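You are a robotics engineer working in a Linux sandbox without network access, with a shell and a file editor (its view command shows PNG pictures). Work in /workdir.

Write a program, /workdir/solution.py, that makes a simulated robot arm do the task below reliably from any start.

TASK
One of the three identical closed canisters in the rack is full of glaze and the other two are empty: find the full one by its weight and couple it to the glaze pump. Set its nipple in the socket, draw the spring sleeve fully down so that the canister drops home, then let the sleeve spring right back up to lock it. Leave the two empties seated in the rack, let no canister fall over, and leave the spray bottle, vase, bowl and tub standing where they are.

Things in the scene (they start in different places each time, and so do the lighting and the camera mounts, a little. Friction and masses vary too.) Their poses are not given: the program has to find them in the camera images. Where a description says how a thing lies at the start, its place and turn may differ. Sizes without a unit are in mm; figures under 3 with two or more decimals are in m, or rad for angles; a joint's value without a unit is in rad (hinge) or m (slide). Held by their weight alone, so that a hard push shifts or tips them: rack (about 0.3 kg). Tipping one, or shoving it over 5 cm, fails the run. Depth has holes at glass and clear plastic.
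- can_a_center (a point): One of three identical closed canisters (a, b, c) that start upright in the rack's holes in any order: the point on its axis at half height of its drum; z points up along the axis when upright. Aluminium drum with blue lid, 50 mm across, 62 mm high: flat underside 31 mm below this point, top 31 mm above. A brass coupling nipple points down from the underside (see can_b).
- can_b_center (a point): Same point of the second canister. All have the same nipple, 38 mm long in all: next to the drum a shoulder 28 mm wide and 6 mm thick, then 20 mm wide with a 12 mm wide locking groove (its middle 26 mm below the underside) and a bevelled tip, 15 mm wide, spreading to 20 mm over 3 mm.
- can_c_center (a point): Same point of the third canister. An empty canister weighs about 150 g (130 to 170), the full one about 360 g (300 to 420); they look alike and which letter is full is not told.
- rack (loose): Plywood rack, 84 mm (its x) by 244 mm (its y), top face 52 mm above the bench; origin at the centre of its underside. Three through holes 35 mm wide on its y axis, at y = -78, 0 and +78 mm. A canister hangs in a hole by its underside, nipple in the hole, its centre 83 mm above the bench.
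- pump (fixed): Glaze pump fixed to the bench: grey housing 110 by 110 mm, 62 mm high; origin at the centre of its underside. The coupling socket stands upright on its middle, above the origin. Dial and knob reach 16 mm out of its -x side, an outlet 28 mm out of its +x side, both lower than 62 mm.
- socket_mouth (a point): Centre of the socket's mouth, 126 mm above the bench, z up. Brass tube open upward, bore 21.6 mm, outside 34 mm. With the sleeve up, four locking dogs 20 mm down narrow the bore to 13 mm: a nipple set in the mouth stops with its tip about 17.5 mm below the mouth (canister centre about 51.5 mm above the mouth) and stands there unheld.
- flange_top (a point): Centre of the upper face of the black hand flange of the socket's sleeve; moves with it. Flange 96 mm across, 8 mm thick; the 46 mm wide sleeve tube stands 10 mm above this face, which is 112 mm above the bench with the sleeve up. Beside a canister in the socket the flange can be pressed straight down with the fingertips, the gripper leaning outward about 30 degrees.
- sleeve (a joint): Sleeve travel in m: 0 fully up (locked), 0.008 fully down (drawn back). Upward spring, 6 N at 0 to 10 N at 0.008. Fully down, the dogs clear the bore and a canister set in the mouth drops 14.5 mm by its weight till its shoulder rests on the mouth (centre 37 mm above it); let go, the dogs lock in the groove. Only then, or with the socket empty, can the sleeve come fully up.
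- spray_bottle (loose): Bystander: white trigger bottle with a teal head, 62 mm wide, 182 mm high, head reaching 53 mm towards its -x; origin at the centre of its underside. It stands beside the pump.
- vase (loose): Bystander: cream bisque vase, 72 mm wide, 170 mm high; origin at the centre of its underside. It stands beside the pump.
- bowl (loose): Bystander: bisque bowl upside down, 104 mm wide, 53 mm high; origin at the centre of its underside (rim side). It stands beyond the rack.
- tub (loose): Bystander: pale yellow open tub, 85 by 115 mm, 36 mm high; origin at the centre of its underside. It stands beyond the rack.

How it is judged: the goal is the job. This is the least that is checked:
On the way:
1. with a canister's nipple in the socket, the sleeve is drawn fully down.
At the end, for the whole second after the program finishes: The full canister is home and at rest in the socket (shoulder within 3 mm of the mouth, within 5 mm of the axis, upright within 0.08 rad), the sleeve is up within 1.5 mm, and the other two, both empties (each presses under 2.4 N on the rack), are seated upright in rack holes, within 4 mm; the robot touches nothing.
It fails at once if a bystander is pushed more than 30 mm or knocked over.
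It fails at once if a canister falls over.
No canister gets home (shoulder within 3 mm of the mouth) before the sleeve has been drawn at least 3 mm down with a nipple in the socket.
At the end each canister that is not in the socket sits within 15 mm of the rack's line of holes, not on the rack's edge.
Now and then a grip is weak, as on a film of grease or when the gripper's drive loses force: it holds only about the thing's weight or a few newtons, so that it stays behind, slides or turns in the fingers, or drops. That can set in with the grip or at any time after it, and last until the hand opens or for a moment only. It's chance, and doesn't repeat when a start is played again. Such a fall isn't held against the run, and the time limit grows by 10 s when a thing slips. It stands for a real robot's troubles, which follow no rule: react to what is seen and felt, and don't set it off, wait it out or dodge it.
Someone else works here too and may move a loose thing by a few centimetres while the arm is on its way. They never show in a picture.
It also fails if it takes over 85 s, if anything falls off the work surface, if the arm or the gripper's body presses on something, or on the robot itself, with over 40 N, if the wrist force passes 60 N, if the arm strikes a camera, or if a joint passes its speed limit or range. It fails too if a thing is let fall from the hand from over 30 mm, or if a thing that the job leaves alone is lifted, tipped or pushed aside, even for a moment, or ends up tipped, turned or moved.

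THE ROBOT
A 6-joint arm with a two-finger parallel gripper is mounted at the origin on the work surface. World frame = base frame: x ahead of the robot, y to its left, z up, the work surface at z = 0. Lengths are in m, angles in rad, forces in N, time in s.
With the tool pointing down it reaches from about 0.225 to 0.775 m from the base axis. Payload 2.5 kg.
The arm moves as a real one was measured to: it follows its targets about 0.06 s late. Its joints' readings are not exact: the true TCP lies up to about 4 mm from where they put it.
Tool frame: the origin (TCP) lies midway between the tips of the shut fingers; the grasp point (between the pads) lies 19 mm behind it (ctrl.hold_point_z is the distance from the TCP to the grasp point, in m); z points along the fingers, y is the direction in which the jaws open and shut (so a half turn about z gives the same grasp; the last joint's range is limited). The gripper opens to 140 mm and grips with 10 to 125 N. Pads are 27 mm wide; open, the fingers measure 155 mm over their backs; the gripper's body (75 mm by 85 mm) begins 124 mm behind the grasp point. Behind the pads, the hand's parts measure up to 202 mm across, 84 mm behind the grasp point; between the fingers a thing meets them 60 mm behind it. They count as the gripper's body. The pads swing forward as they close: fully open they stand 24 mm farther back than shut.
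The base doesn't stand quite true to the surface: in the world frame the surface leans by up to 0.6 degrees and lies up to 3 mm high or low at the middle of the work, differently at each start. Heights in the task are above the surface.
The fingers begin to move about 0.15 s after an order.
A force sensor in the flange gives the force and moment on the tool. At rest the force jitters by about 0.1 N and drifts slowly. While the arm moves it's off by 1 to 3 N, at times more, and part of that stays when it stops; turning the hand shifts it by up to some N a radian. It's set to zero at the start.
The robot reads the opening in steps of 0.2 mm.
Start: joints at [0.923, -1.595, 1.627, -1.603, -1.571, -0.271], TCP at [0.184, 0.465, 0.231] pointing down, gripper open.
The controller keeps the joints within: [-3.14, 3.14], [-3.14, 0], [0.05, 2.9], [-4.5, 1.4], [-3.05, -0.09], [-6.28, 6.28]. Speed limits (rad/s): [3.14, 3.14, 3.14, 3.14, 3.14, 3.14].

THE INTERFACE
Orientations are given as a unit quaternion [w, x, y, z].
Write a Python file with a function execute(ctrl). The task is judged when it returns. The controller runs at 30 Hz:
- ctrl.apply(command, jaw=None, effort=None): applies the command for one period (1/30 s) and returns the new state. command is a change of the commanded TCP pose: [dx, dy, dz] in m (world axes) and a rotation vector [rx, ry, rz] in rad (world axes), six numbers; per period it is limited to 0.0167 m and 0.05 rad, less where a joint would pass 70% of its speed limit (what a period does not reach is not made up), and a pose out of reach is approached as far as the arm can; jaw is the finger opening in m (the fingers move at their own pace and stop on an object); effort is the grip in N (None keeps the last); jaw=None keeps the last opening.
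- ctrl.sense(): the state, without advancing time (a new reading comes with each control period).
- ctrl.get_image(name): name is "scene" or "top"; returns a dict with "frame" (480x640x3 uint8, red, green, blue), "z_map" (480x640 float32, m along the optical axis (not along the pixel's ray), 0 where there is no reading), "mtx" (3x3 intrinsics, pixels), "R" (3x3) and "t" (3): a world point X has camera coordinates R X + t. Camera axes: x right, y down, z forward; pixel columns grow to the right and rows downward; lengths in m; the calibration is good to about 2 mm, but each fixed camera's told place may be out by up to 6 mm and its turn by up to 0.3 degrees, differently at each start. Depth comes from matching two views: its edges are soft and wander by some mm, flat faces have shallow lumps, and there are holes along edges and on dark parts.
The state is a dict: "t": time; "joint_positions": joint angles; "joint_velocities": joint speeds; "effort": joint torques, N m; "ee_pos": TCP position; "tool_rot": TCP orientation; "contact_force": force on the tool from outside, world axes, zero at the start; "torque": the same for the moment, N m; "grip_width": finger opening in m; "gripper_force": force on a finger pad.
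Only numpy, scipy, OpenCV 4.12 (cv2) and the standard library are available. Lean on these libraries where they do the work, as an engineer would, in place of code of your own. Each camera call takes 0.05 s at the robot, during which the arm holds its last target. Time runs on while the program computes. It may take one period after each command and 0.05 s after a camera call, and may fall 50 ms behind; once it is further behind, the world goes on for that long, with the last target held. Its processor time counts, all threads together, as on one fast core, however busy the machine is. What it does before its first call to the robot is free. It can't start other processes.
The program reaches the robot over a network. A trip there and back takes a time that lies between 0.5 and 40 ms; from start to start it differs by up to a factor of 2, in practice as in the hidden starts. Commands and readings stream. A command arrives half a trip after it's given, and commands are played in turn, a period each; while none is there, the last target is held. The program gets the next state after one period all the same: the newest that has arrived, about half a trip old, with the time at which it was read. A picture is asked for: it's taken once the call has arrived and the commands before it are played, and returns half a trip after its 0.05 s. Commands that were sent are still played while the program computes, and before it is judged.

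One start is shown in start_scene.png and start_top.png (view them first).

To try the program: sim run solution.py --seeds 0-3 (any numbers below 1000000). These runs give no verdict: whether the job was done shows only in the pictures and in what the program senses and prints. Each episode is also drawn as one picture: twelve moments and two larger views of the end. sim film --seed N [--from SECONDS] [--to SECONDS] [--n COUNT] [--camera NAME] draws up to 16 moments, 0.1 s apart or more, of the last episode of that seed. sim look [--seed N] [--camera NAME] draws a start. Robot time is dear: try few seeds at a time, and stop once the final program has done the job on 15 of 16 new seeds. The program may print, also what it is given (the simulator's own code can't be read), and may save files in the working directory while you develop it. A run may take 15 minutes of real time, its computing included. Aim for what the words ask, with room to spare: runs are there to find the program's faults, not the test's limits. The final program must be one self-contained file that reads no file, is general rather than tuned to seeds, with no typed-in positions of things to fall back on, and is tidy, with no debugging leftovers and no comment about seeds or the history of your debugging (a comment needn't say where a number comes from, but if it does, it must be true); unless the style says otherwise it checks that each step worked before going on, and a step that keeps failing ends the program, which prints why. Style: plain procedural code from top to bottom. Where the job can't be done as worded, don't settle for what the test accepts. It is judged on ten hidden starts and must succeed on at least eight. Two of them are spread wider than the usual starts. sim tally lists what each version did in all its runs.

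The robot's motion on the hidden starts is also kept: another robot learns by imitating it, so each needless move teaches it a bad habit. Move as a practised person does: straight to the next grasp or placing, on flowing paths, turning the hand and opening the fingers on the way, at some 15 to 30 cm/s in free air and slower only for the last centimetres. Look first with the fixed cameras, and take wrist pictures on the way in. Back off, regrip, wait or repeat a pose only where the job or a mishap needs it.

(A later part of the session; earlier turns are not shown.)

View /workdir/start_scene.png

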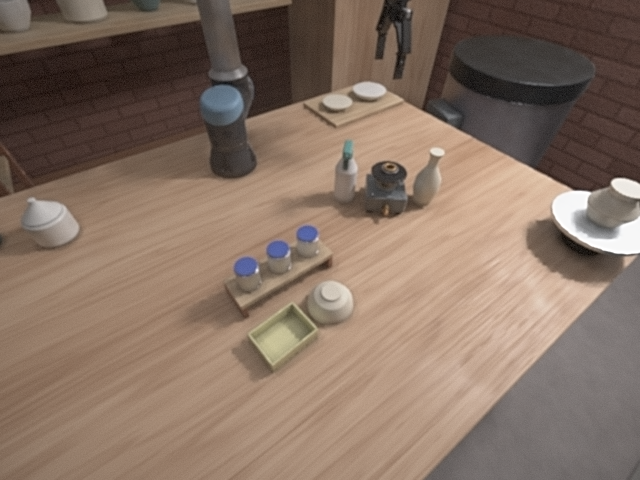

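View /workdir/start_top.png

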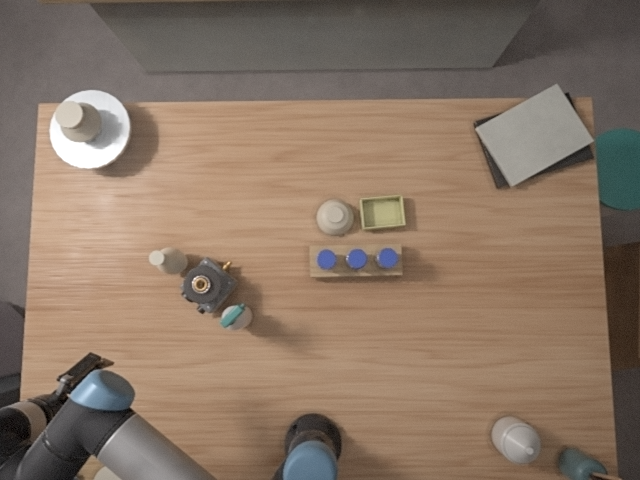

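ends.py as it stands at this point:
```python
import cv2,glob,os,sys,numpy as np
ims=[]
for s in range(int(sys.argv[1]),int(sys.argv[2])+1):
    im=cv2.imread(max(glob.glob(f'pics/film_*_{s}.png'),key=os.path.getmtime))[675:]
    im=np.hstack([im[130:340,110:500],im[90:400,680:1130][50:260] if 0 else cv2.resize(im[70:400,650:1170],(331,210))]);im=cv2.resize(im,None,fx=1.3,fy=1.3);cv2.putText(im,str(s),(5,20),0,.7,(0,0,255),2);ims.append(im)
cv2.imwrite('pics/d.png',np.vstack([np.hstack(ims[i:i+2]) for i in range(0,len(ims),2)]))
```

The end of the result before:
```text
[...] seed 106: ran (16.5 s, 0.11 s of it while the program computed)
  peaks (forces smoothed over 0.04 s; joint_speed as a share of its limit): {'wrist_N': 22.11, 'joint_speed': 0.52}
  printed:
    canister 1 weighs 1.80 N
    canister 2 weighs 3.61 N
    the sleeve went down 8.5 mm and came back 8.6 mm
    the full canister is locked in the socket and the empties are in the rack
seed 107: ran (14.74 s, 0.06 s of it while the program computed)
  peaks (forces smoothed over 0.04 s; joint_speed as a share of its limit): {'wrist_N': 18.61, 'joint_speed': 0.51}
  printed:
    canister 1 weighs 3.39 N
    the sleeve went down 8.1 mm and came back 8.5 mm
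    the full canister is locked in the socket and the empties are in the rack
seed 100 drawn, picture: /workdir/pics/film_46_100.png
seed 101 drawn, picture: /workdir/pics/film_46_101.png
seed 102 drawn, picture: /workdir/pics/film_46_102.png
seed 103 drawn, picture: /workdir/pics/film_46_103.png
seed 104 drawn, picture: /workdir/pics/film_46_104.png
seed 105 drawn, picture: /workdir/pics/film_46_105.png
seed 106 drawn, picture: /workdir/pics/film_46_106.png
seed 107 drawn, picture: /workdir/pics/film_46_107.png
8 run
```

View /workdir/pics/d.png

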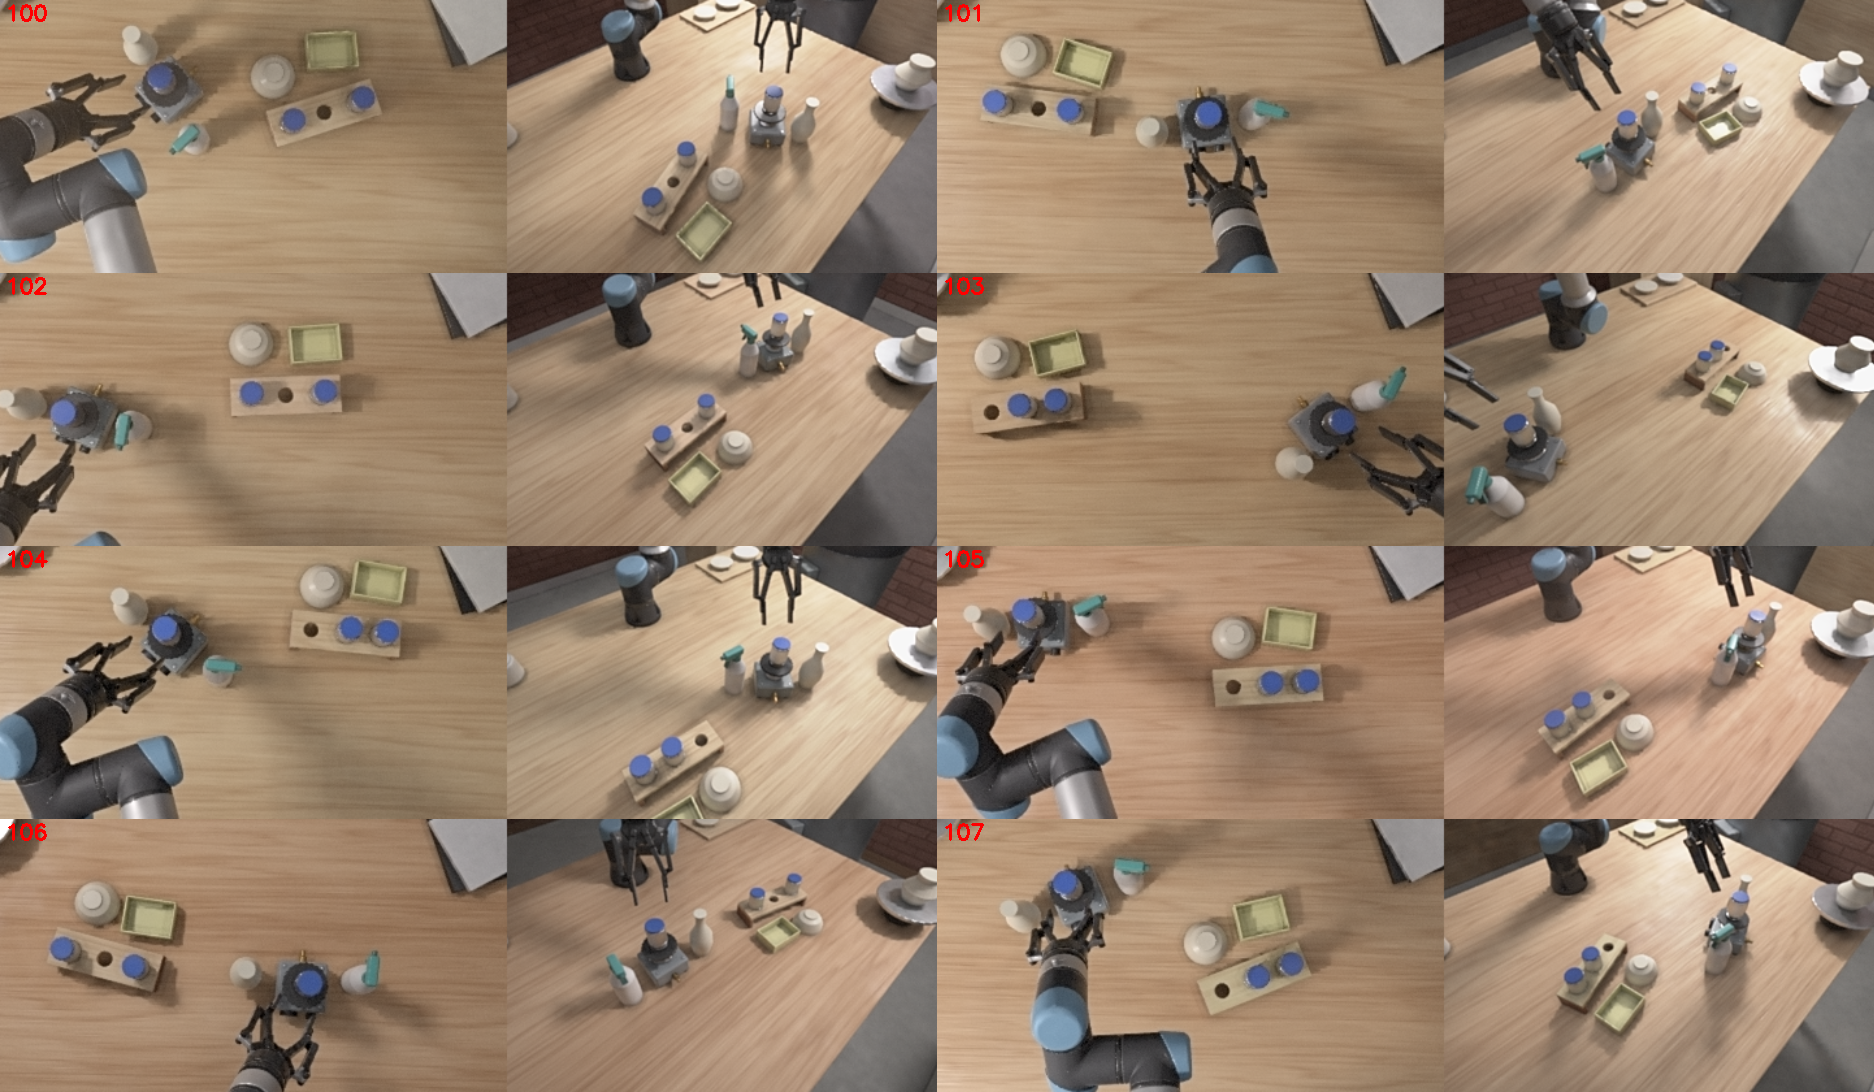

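```bash
cd /workdir; sim run solution.py --seeds 108-115 | grep -v drawn; python3 ends.py 108 115; sim tally solution.py
```

View /workdir/pics/d.png

```text
seed 108: ran (16.19 s, 0.07 s of it while the program computed)
  peaks (forces smoothed over 0.04 s; joint_speed as a share of its limit): {'wrist_N': 18.88, 'joint_speed': 0.52}
  printed:
    canister 1 weighs 3.87 N
    the sleeve went down 8.3 mm and came back 8.6 mm
    the full canister is locked in the socket and the empties are in the rack
seed 109: ran (14.66 s, 0.23 s of it while the program computed)
  peaks (forces smoothed over 0.04 s; joint_speed as a share of its limit): {'wrist_N': 16.63, 'joint_speed': 0.22}
  printed:
    canister 1 weighs 3.77 N
    the sleeve went down 8.5 mm and came back 8.4 mm
    the full canister is locked in the socket and the empties are in the rack
seed 110: ran (16.48 s, 0.11 s of it while the program computed)
  peaks (forces smoothed over 0.04 s; joint_speed as a share of its limit): {'wrist_N': 21.47, 'joint_speed': 0.51}
  printed:
    canister 1 weighs 1.71 N
    canister 2 weighs 3.90 N
    the sleeve went down 8.2 mm and came back 8.5 mm
    the full canister is locked in the socket and the empties are in the rack
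seed 111: ran (17.35 s, 0.1 s of it while the program computed)
  peaks (forces smoothed over 0.04 s; joint_speed as a share of its limit): {'wrist_N': 22.13, 'joint_speed': 0.51}
  printed:
    canister 1 weighs 1.56 N
    canister 2 weighs 3.78 N
    the sleeve went down 8.0 mm and came back 8.7 mm
    the full canister is locked in the socket and the empties are in the rack
seed 112: ran (23.32 s)
  peaks (forces smoothed over 0.04 s; joint_speed as a share of its limit): {'wrist_N': 17.82, 'joint_speed': 0.52}
  printed:
    canister 1 weighs 1.42 N
    canister 2 weighs 1.55 N
    canister 3 weighs 1.31 N
    the grip did not hold: gripping again
    canister 3 weighs 3.51 N
    the sleeve went down 7.9 mm and came back 8.6 mm
    the full canister is locked in the socket and the empties are in the rack
seed 113: ran (20.11 s, 0.05 s of it while the program computed)
  peaks (forces smoothed over 0.04 s; joint_speed as a share of its limit): {'wrist_N': 20.38, 'joint_speed': 0.52}
  printed:
    canister 1 weighs 1.45 N
    canister 2 weighs 1.48 N
    canister 3 weighs 3.10 N
    the sleeve went down 8.2 mm and came back 8.7 mm
    the full canister is locked in the socket and the empties are in the rack
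seed 114: ran (17.04 s, 0.11 s of it while the program computed)
  peaks (forces smoothed over 0.04 s; joint_speed as a share of its limit): {'wrist_N': 24.56, 'joint_speed': 0.52}
  printed:
    canister 1 weighs 1.70 N
    canister 2 weighs 3.71 N
    the sleeve went down 8.3 mm and came back 8.6 mm
    the full canister is locked in the socket and the empties are in the rack
seed 115: ran (15.13 s, 0.14 s of it while the program computed)
  peaks (forces smoothed over 0.04 s; joint_speed as a share of its limit): {'wrist_N': 19.83, 'joint_speed': 0.52}
  printed:
    canister 1 weighs 3.69 N
    the sleeve went down 8.3 mm and came back 8.5 mm
    the full canister is locked in the socket and the empties are in the rack
8 run
version 1, grab.py: 8 runs, on seeds 0-7; peak wrist force 0 N, highest fall 0 mm, largest shift of a thing to be left alone 0 mm
version 2, dev.py: 3 runs, on seeds 0-2; peak wrist force 26 N, highest fall 3 mm, largest shift of a thing to be left alone 472 mm
version 3, dev.py: 4 runs, on seeds 0-3; peak wrist force 38 N, highest fall 5 mm, largest shift of a thing to be left alone 488 mm
version 4, dev.py: 8 runs, on seeds 4-11; peak wrist force 25 N, highest fall 4 mm, largest shift of a thing to be left alone 640 mm
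version 5, drop.py: 3 runs, on seeds 4-5,7; peak wrist force 9 N, highest fall 185 mm, largest shift of a thing to be left alone 247 mm
version 6, dev_tilt.py: 2 runs, on seeds 0,3; peak wrist force 24 N, highest fall 3 mm, largest shift of a thing to be left alone 487 mm
version 7, dev_drop.py: 4 runs, on seeds 4-5,7,10; peak wrist force 42 N, highest fall 184 mm, largest shift of a thing to be left alone 545 mm
version 8, dev_drop.py: 4 runs, on seeds 7,10,12-13; peak wrist force 37 N, highest fall 182 mm, largest shift of a thing to be left alone 668 mm
version 9, dev_weak.py: 1 runs, on seeds 14; peak wrist force 23 N, highest fall 15 mm, largest shift of a thing to be left alone 421 mm
version 10, dev_stay.py: 1 runs, on seeds 15; peak wrist force 18 N, highest fall 10 mm, largest shift of a thing to be left alone 741 mm
version 11, solution.py as it stands: 16 runs, on seeds 100-115; peak wrist force 25 N, highest fall 5 mm, largest shift of a thing to be left alone 746 mm
```

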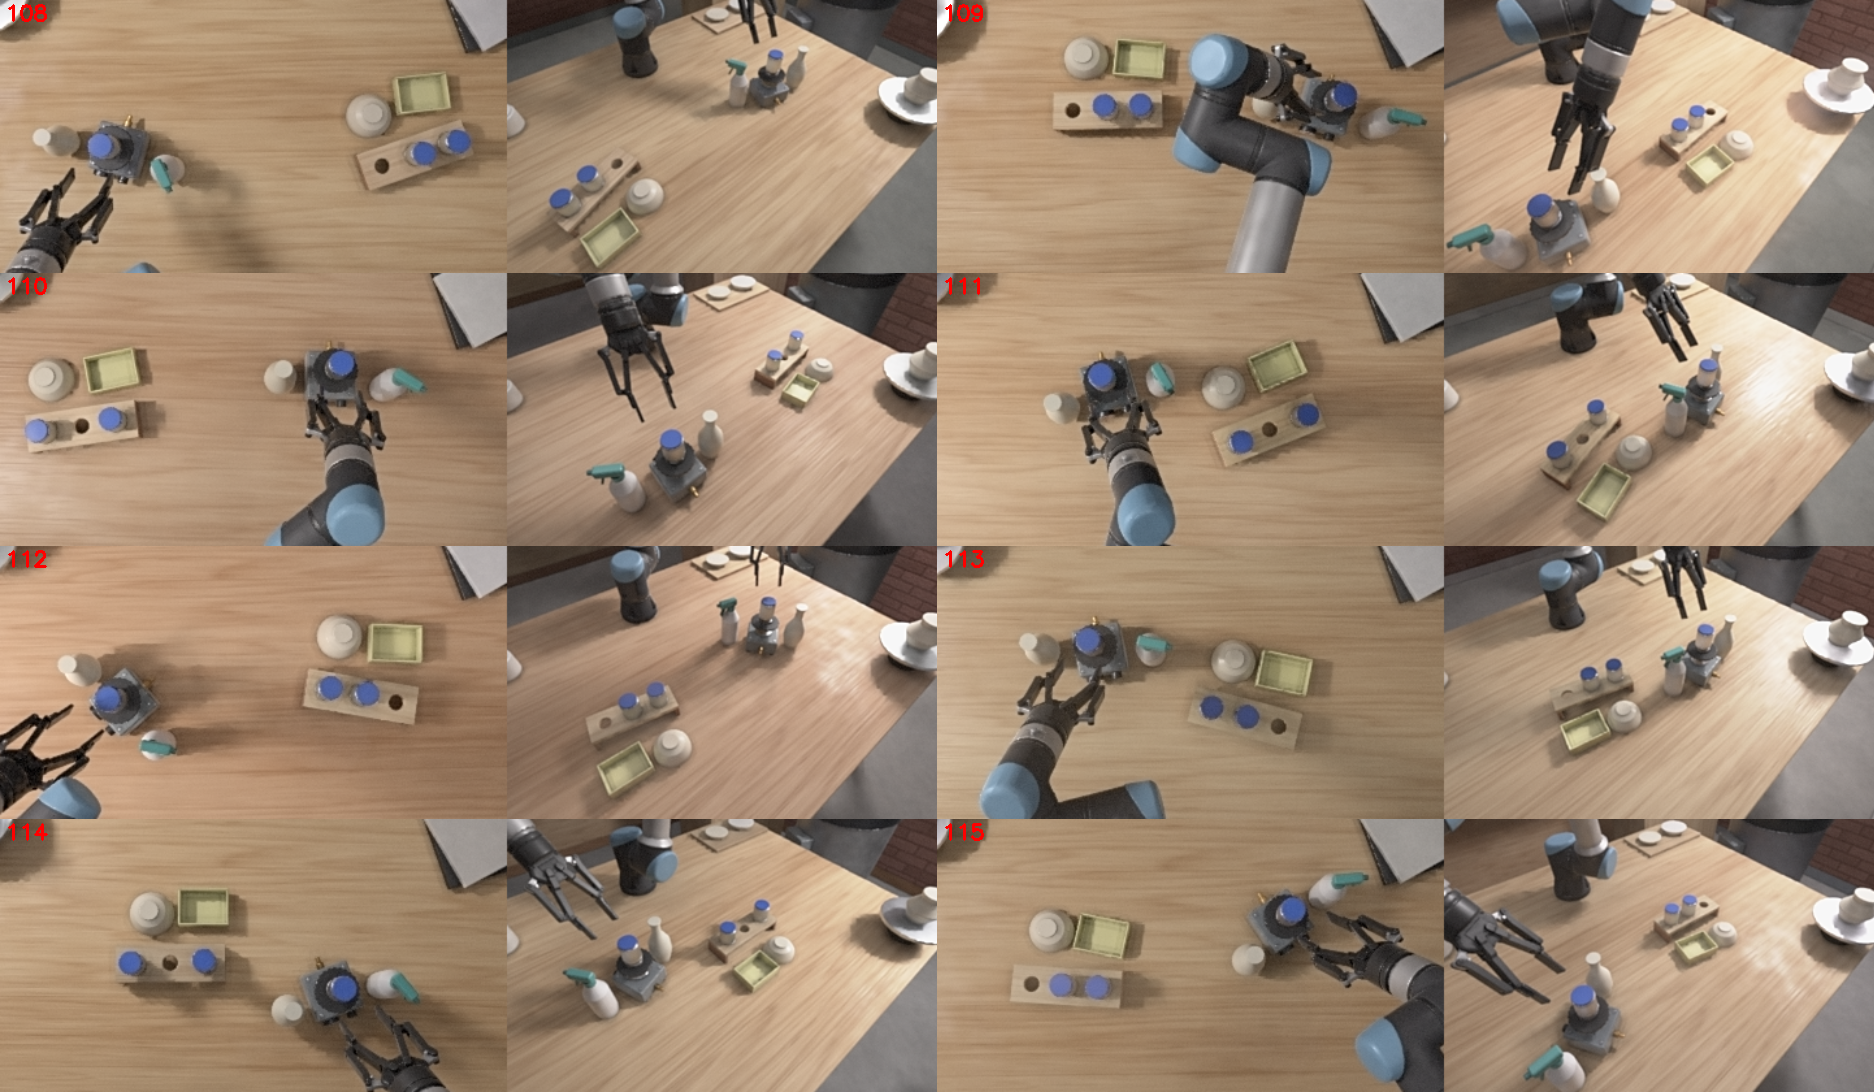

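```bash
cd /workdir; sim film --seed 109 --from 8.5 --to 13.5 --n 12 --camera scene; for s in $(seq 100 115); do sim look --seed $s --camera scene; done | tail -2; ls pics | tail -30
```

```text
picture: /workdir/pics/part_1_109.png
picture: /workdir/pics/look_15.png
picture: /workdir/pics/look_16.png
film_46_104.png
film_46_105.png
film_46_106.png
film_46_107.png
film_54_108.png
film_54_109.png
film_54_110.png
film_54_111.png
film_54_112.png
film_54_113.png
film_54_114.png
film_54_115.png
look_1.png
look_10.png
look_11.png
look_12.png
look_13.png
look_14.png
look_15.png
look_16.png
look_2.png
look_3.png
look_4.png
look_5.png
look_6.png
look_7.png
look_8.png
look_9.png
part_0_10.png
part_1_109.png
```

```bash
cd /workdir; python3 - <<'E'
import cv2,glob,numpy as np
o=[]
for i,s in enumerate(range(100,116)):
    a=cv2.resize(cv2.imread(f'pics/look_{i+1}.png'),(600,450),interpolation=cv2.INTER_AREA);b=cv2.imread(glob.glob(f'pics/film_*_{s}.png')[0])[675:,600:]
    d=cv2.absdiff(cv2.GaussianBlur(a,(0,0),1),cv2.GaussianBlur(b,(0,0),1)).max(2)
    v=(b*.6).astype('u1');v[d>22]=(0,0,255);v=v[80:400,70:520].copy();cv2.putText(v,str(s),(5,20),0,.7,(0,255,255),2);o.append(v)
cv2.imwrite('pics/d.png',np.vstack([np.hstack(o[i:i+4]) for i in range(0,16,4)]))
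E
```

View /workdir/pics/d.png

View /workdir/pics/part_1_109.png

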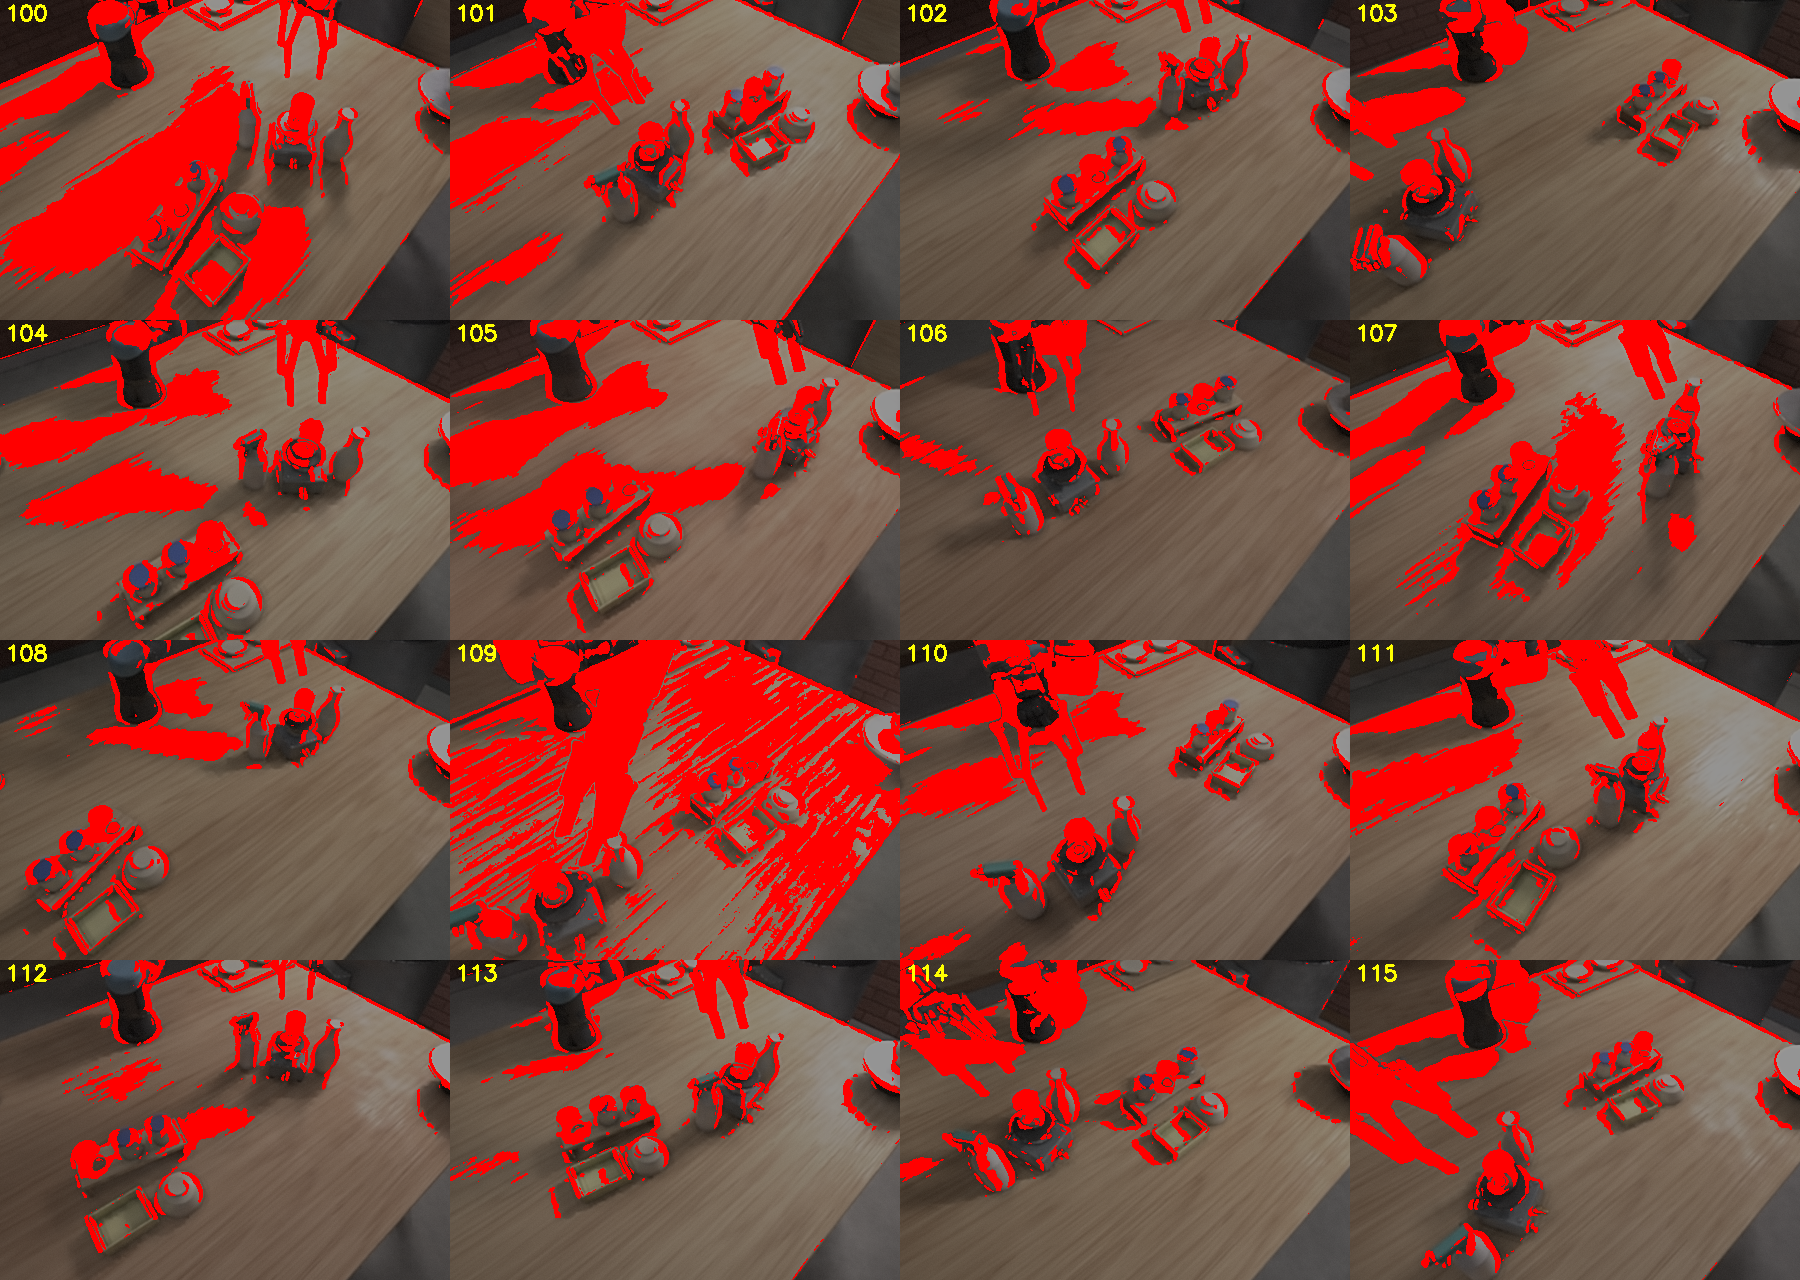

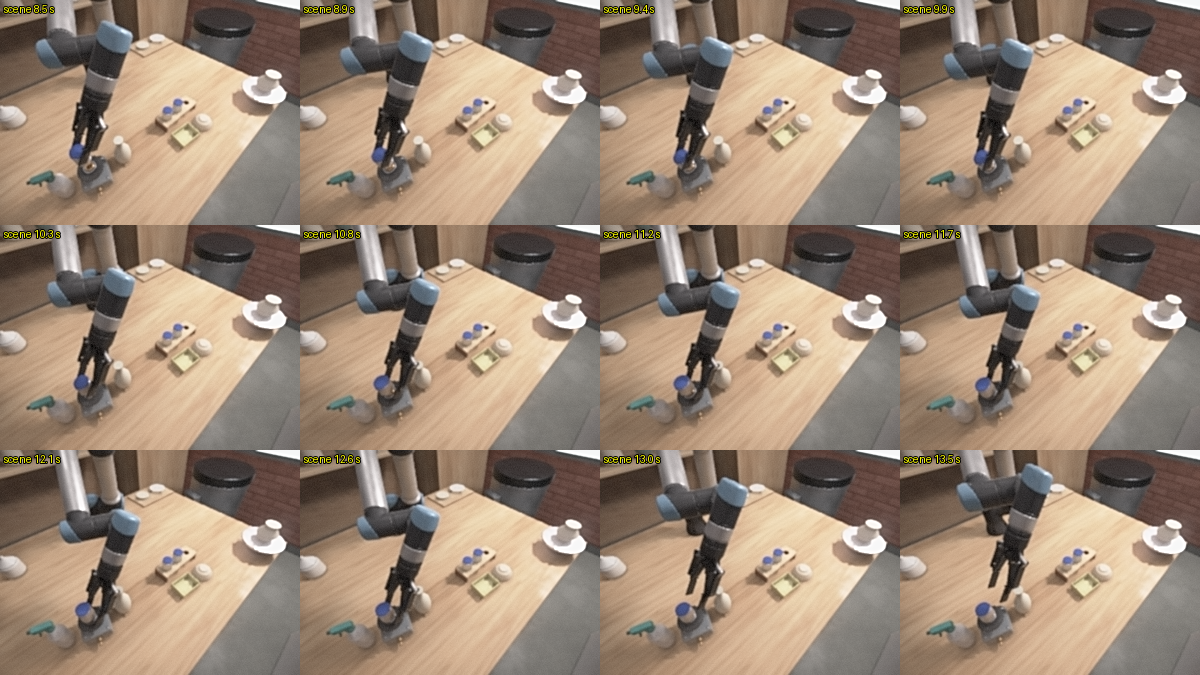

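```bash
cd /workdir; python3 - <<'E'
import cv2,glob,numpy as np
o=[]
for i,s in enumerate(range(100,116)):
    f=cv2.imread(glob.glob(f'pics/film_*_{s}.png')[0]);a=f[:225,:300];b=f[450:675,900:]
    g=[cv2.resize(cv2.cvtColor(x,cv2.COLOR_BGR2GRAY)[40:205,30:260],None,fx=2,fy=2,interpolation=cv2.INTER_CUBIC) for x in (a,b)]
    v=np.dstack([g[0],g[0],g[1]]);cv2.putText(v,str(s),(5,20),0,.7,(0,255,255),2);o.append(v)
cv2.imwrite('pics/d.png',np.vstack([np.hstack(o[i:i+4]) for i in range(0,16,4)]))
E
grep -nE "seed|note\(|open\(|TODO" solution.py; wc -l solution.py
```

View /workdir/pics/d.png

```text
902 solution.py
```

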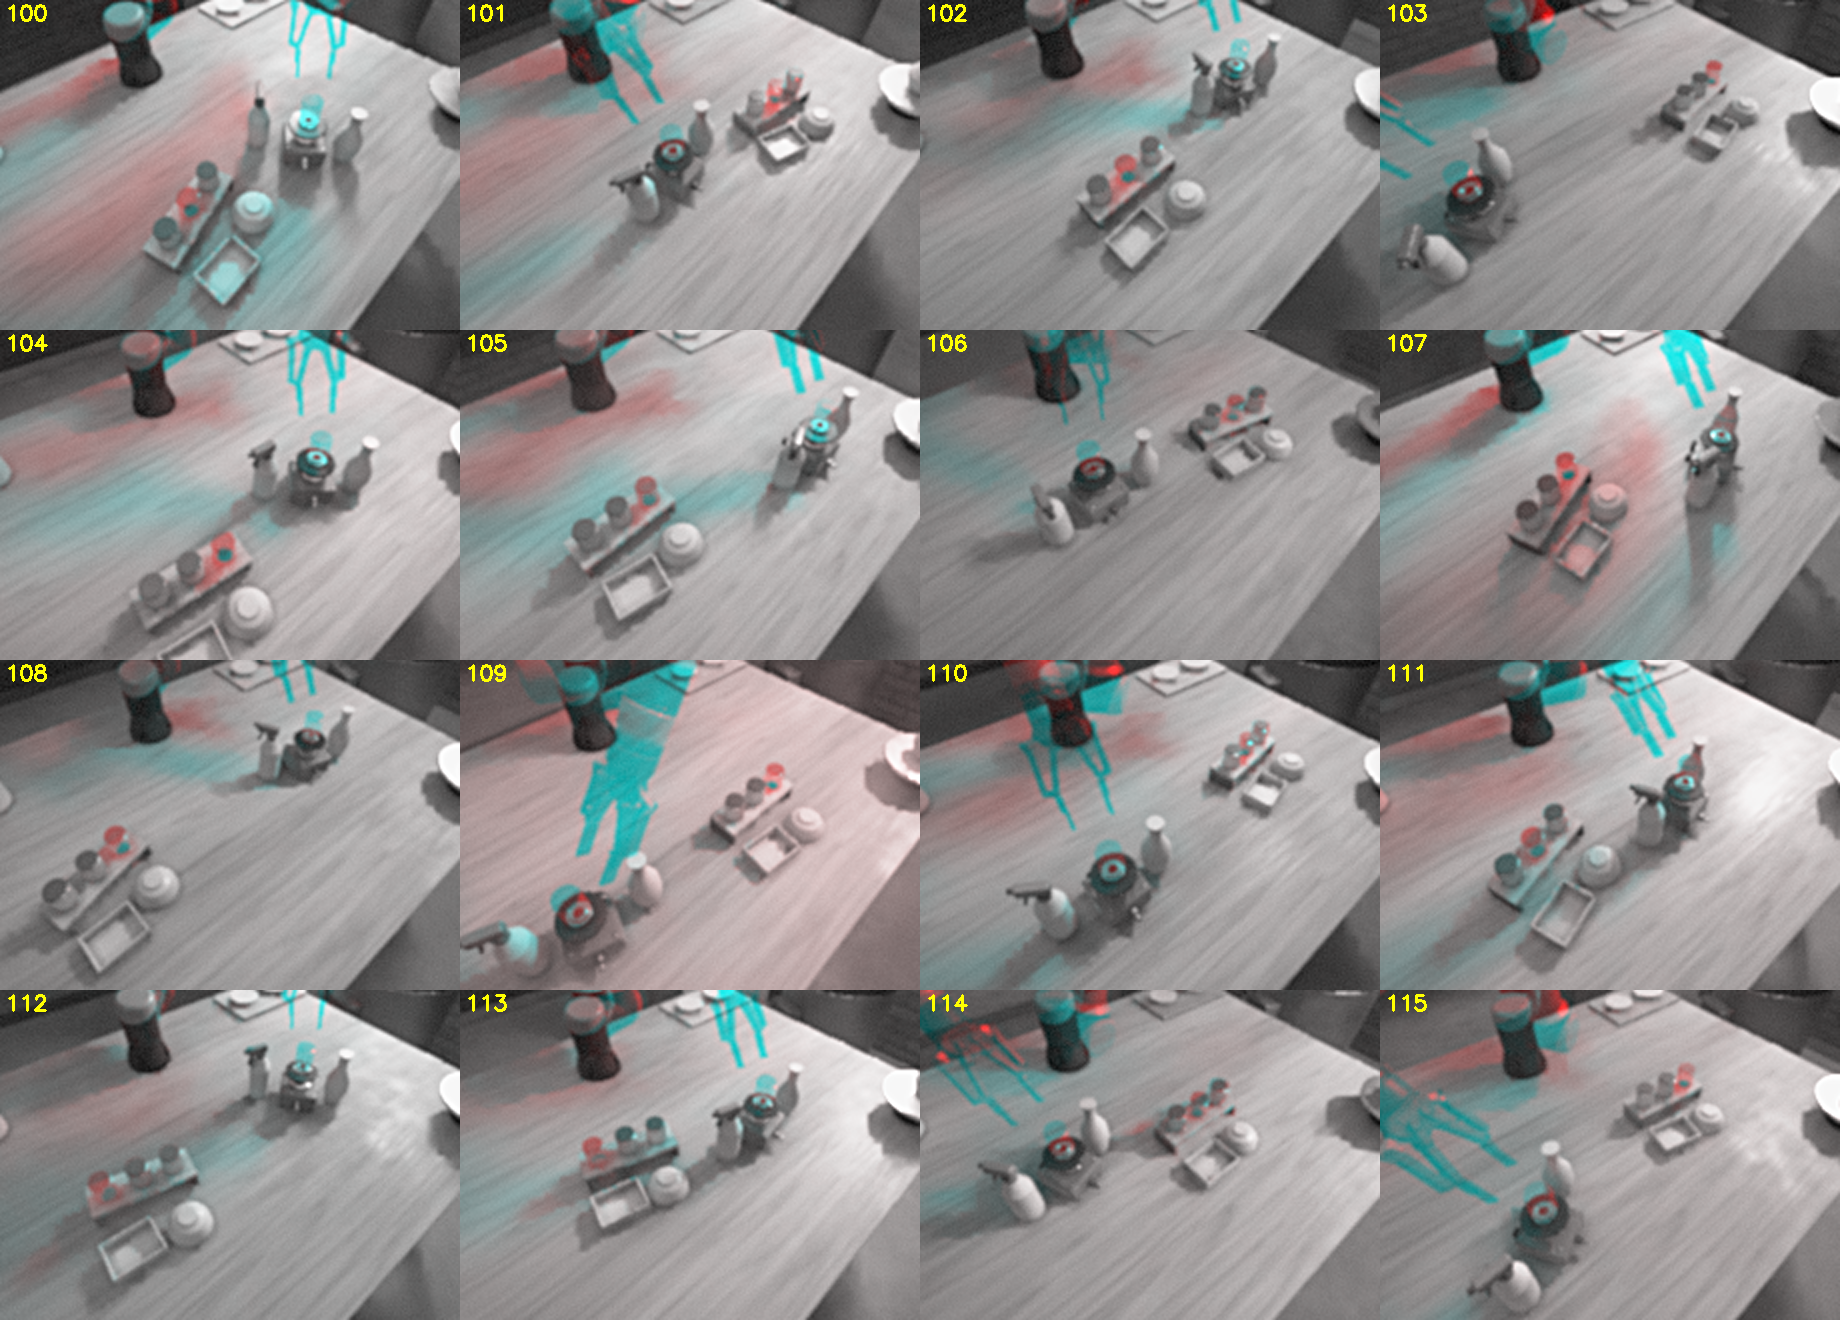

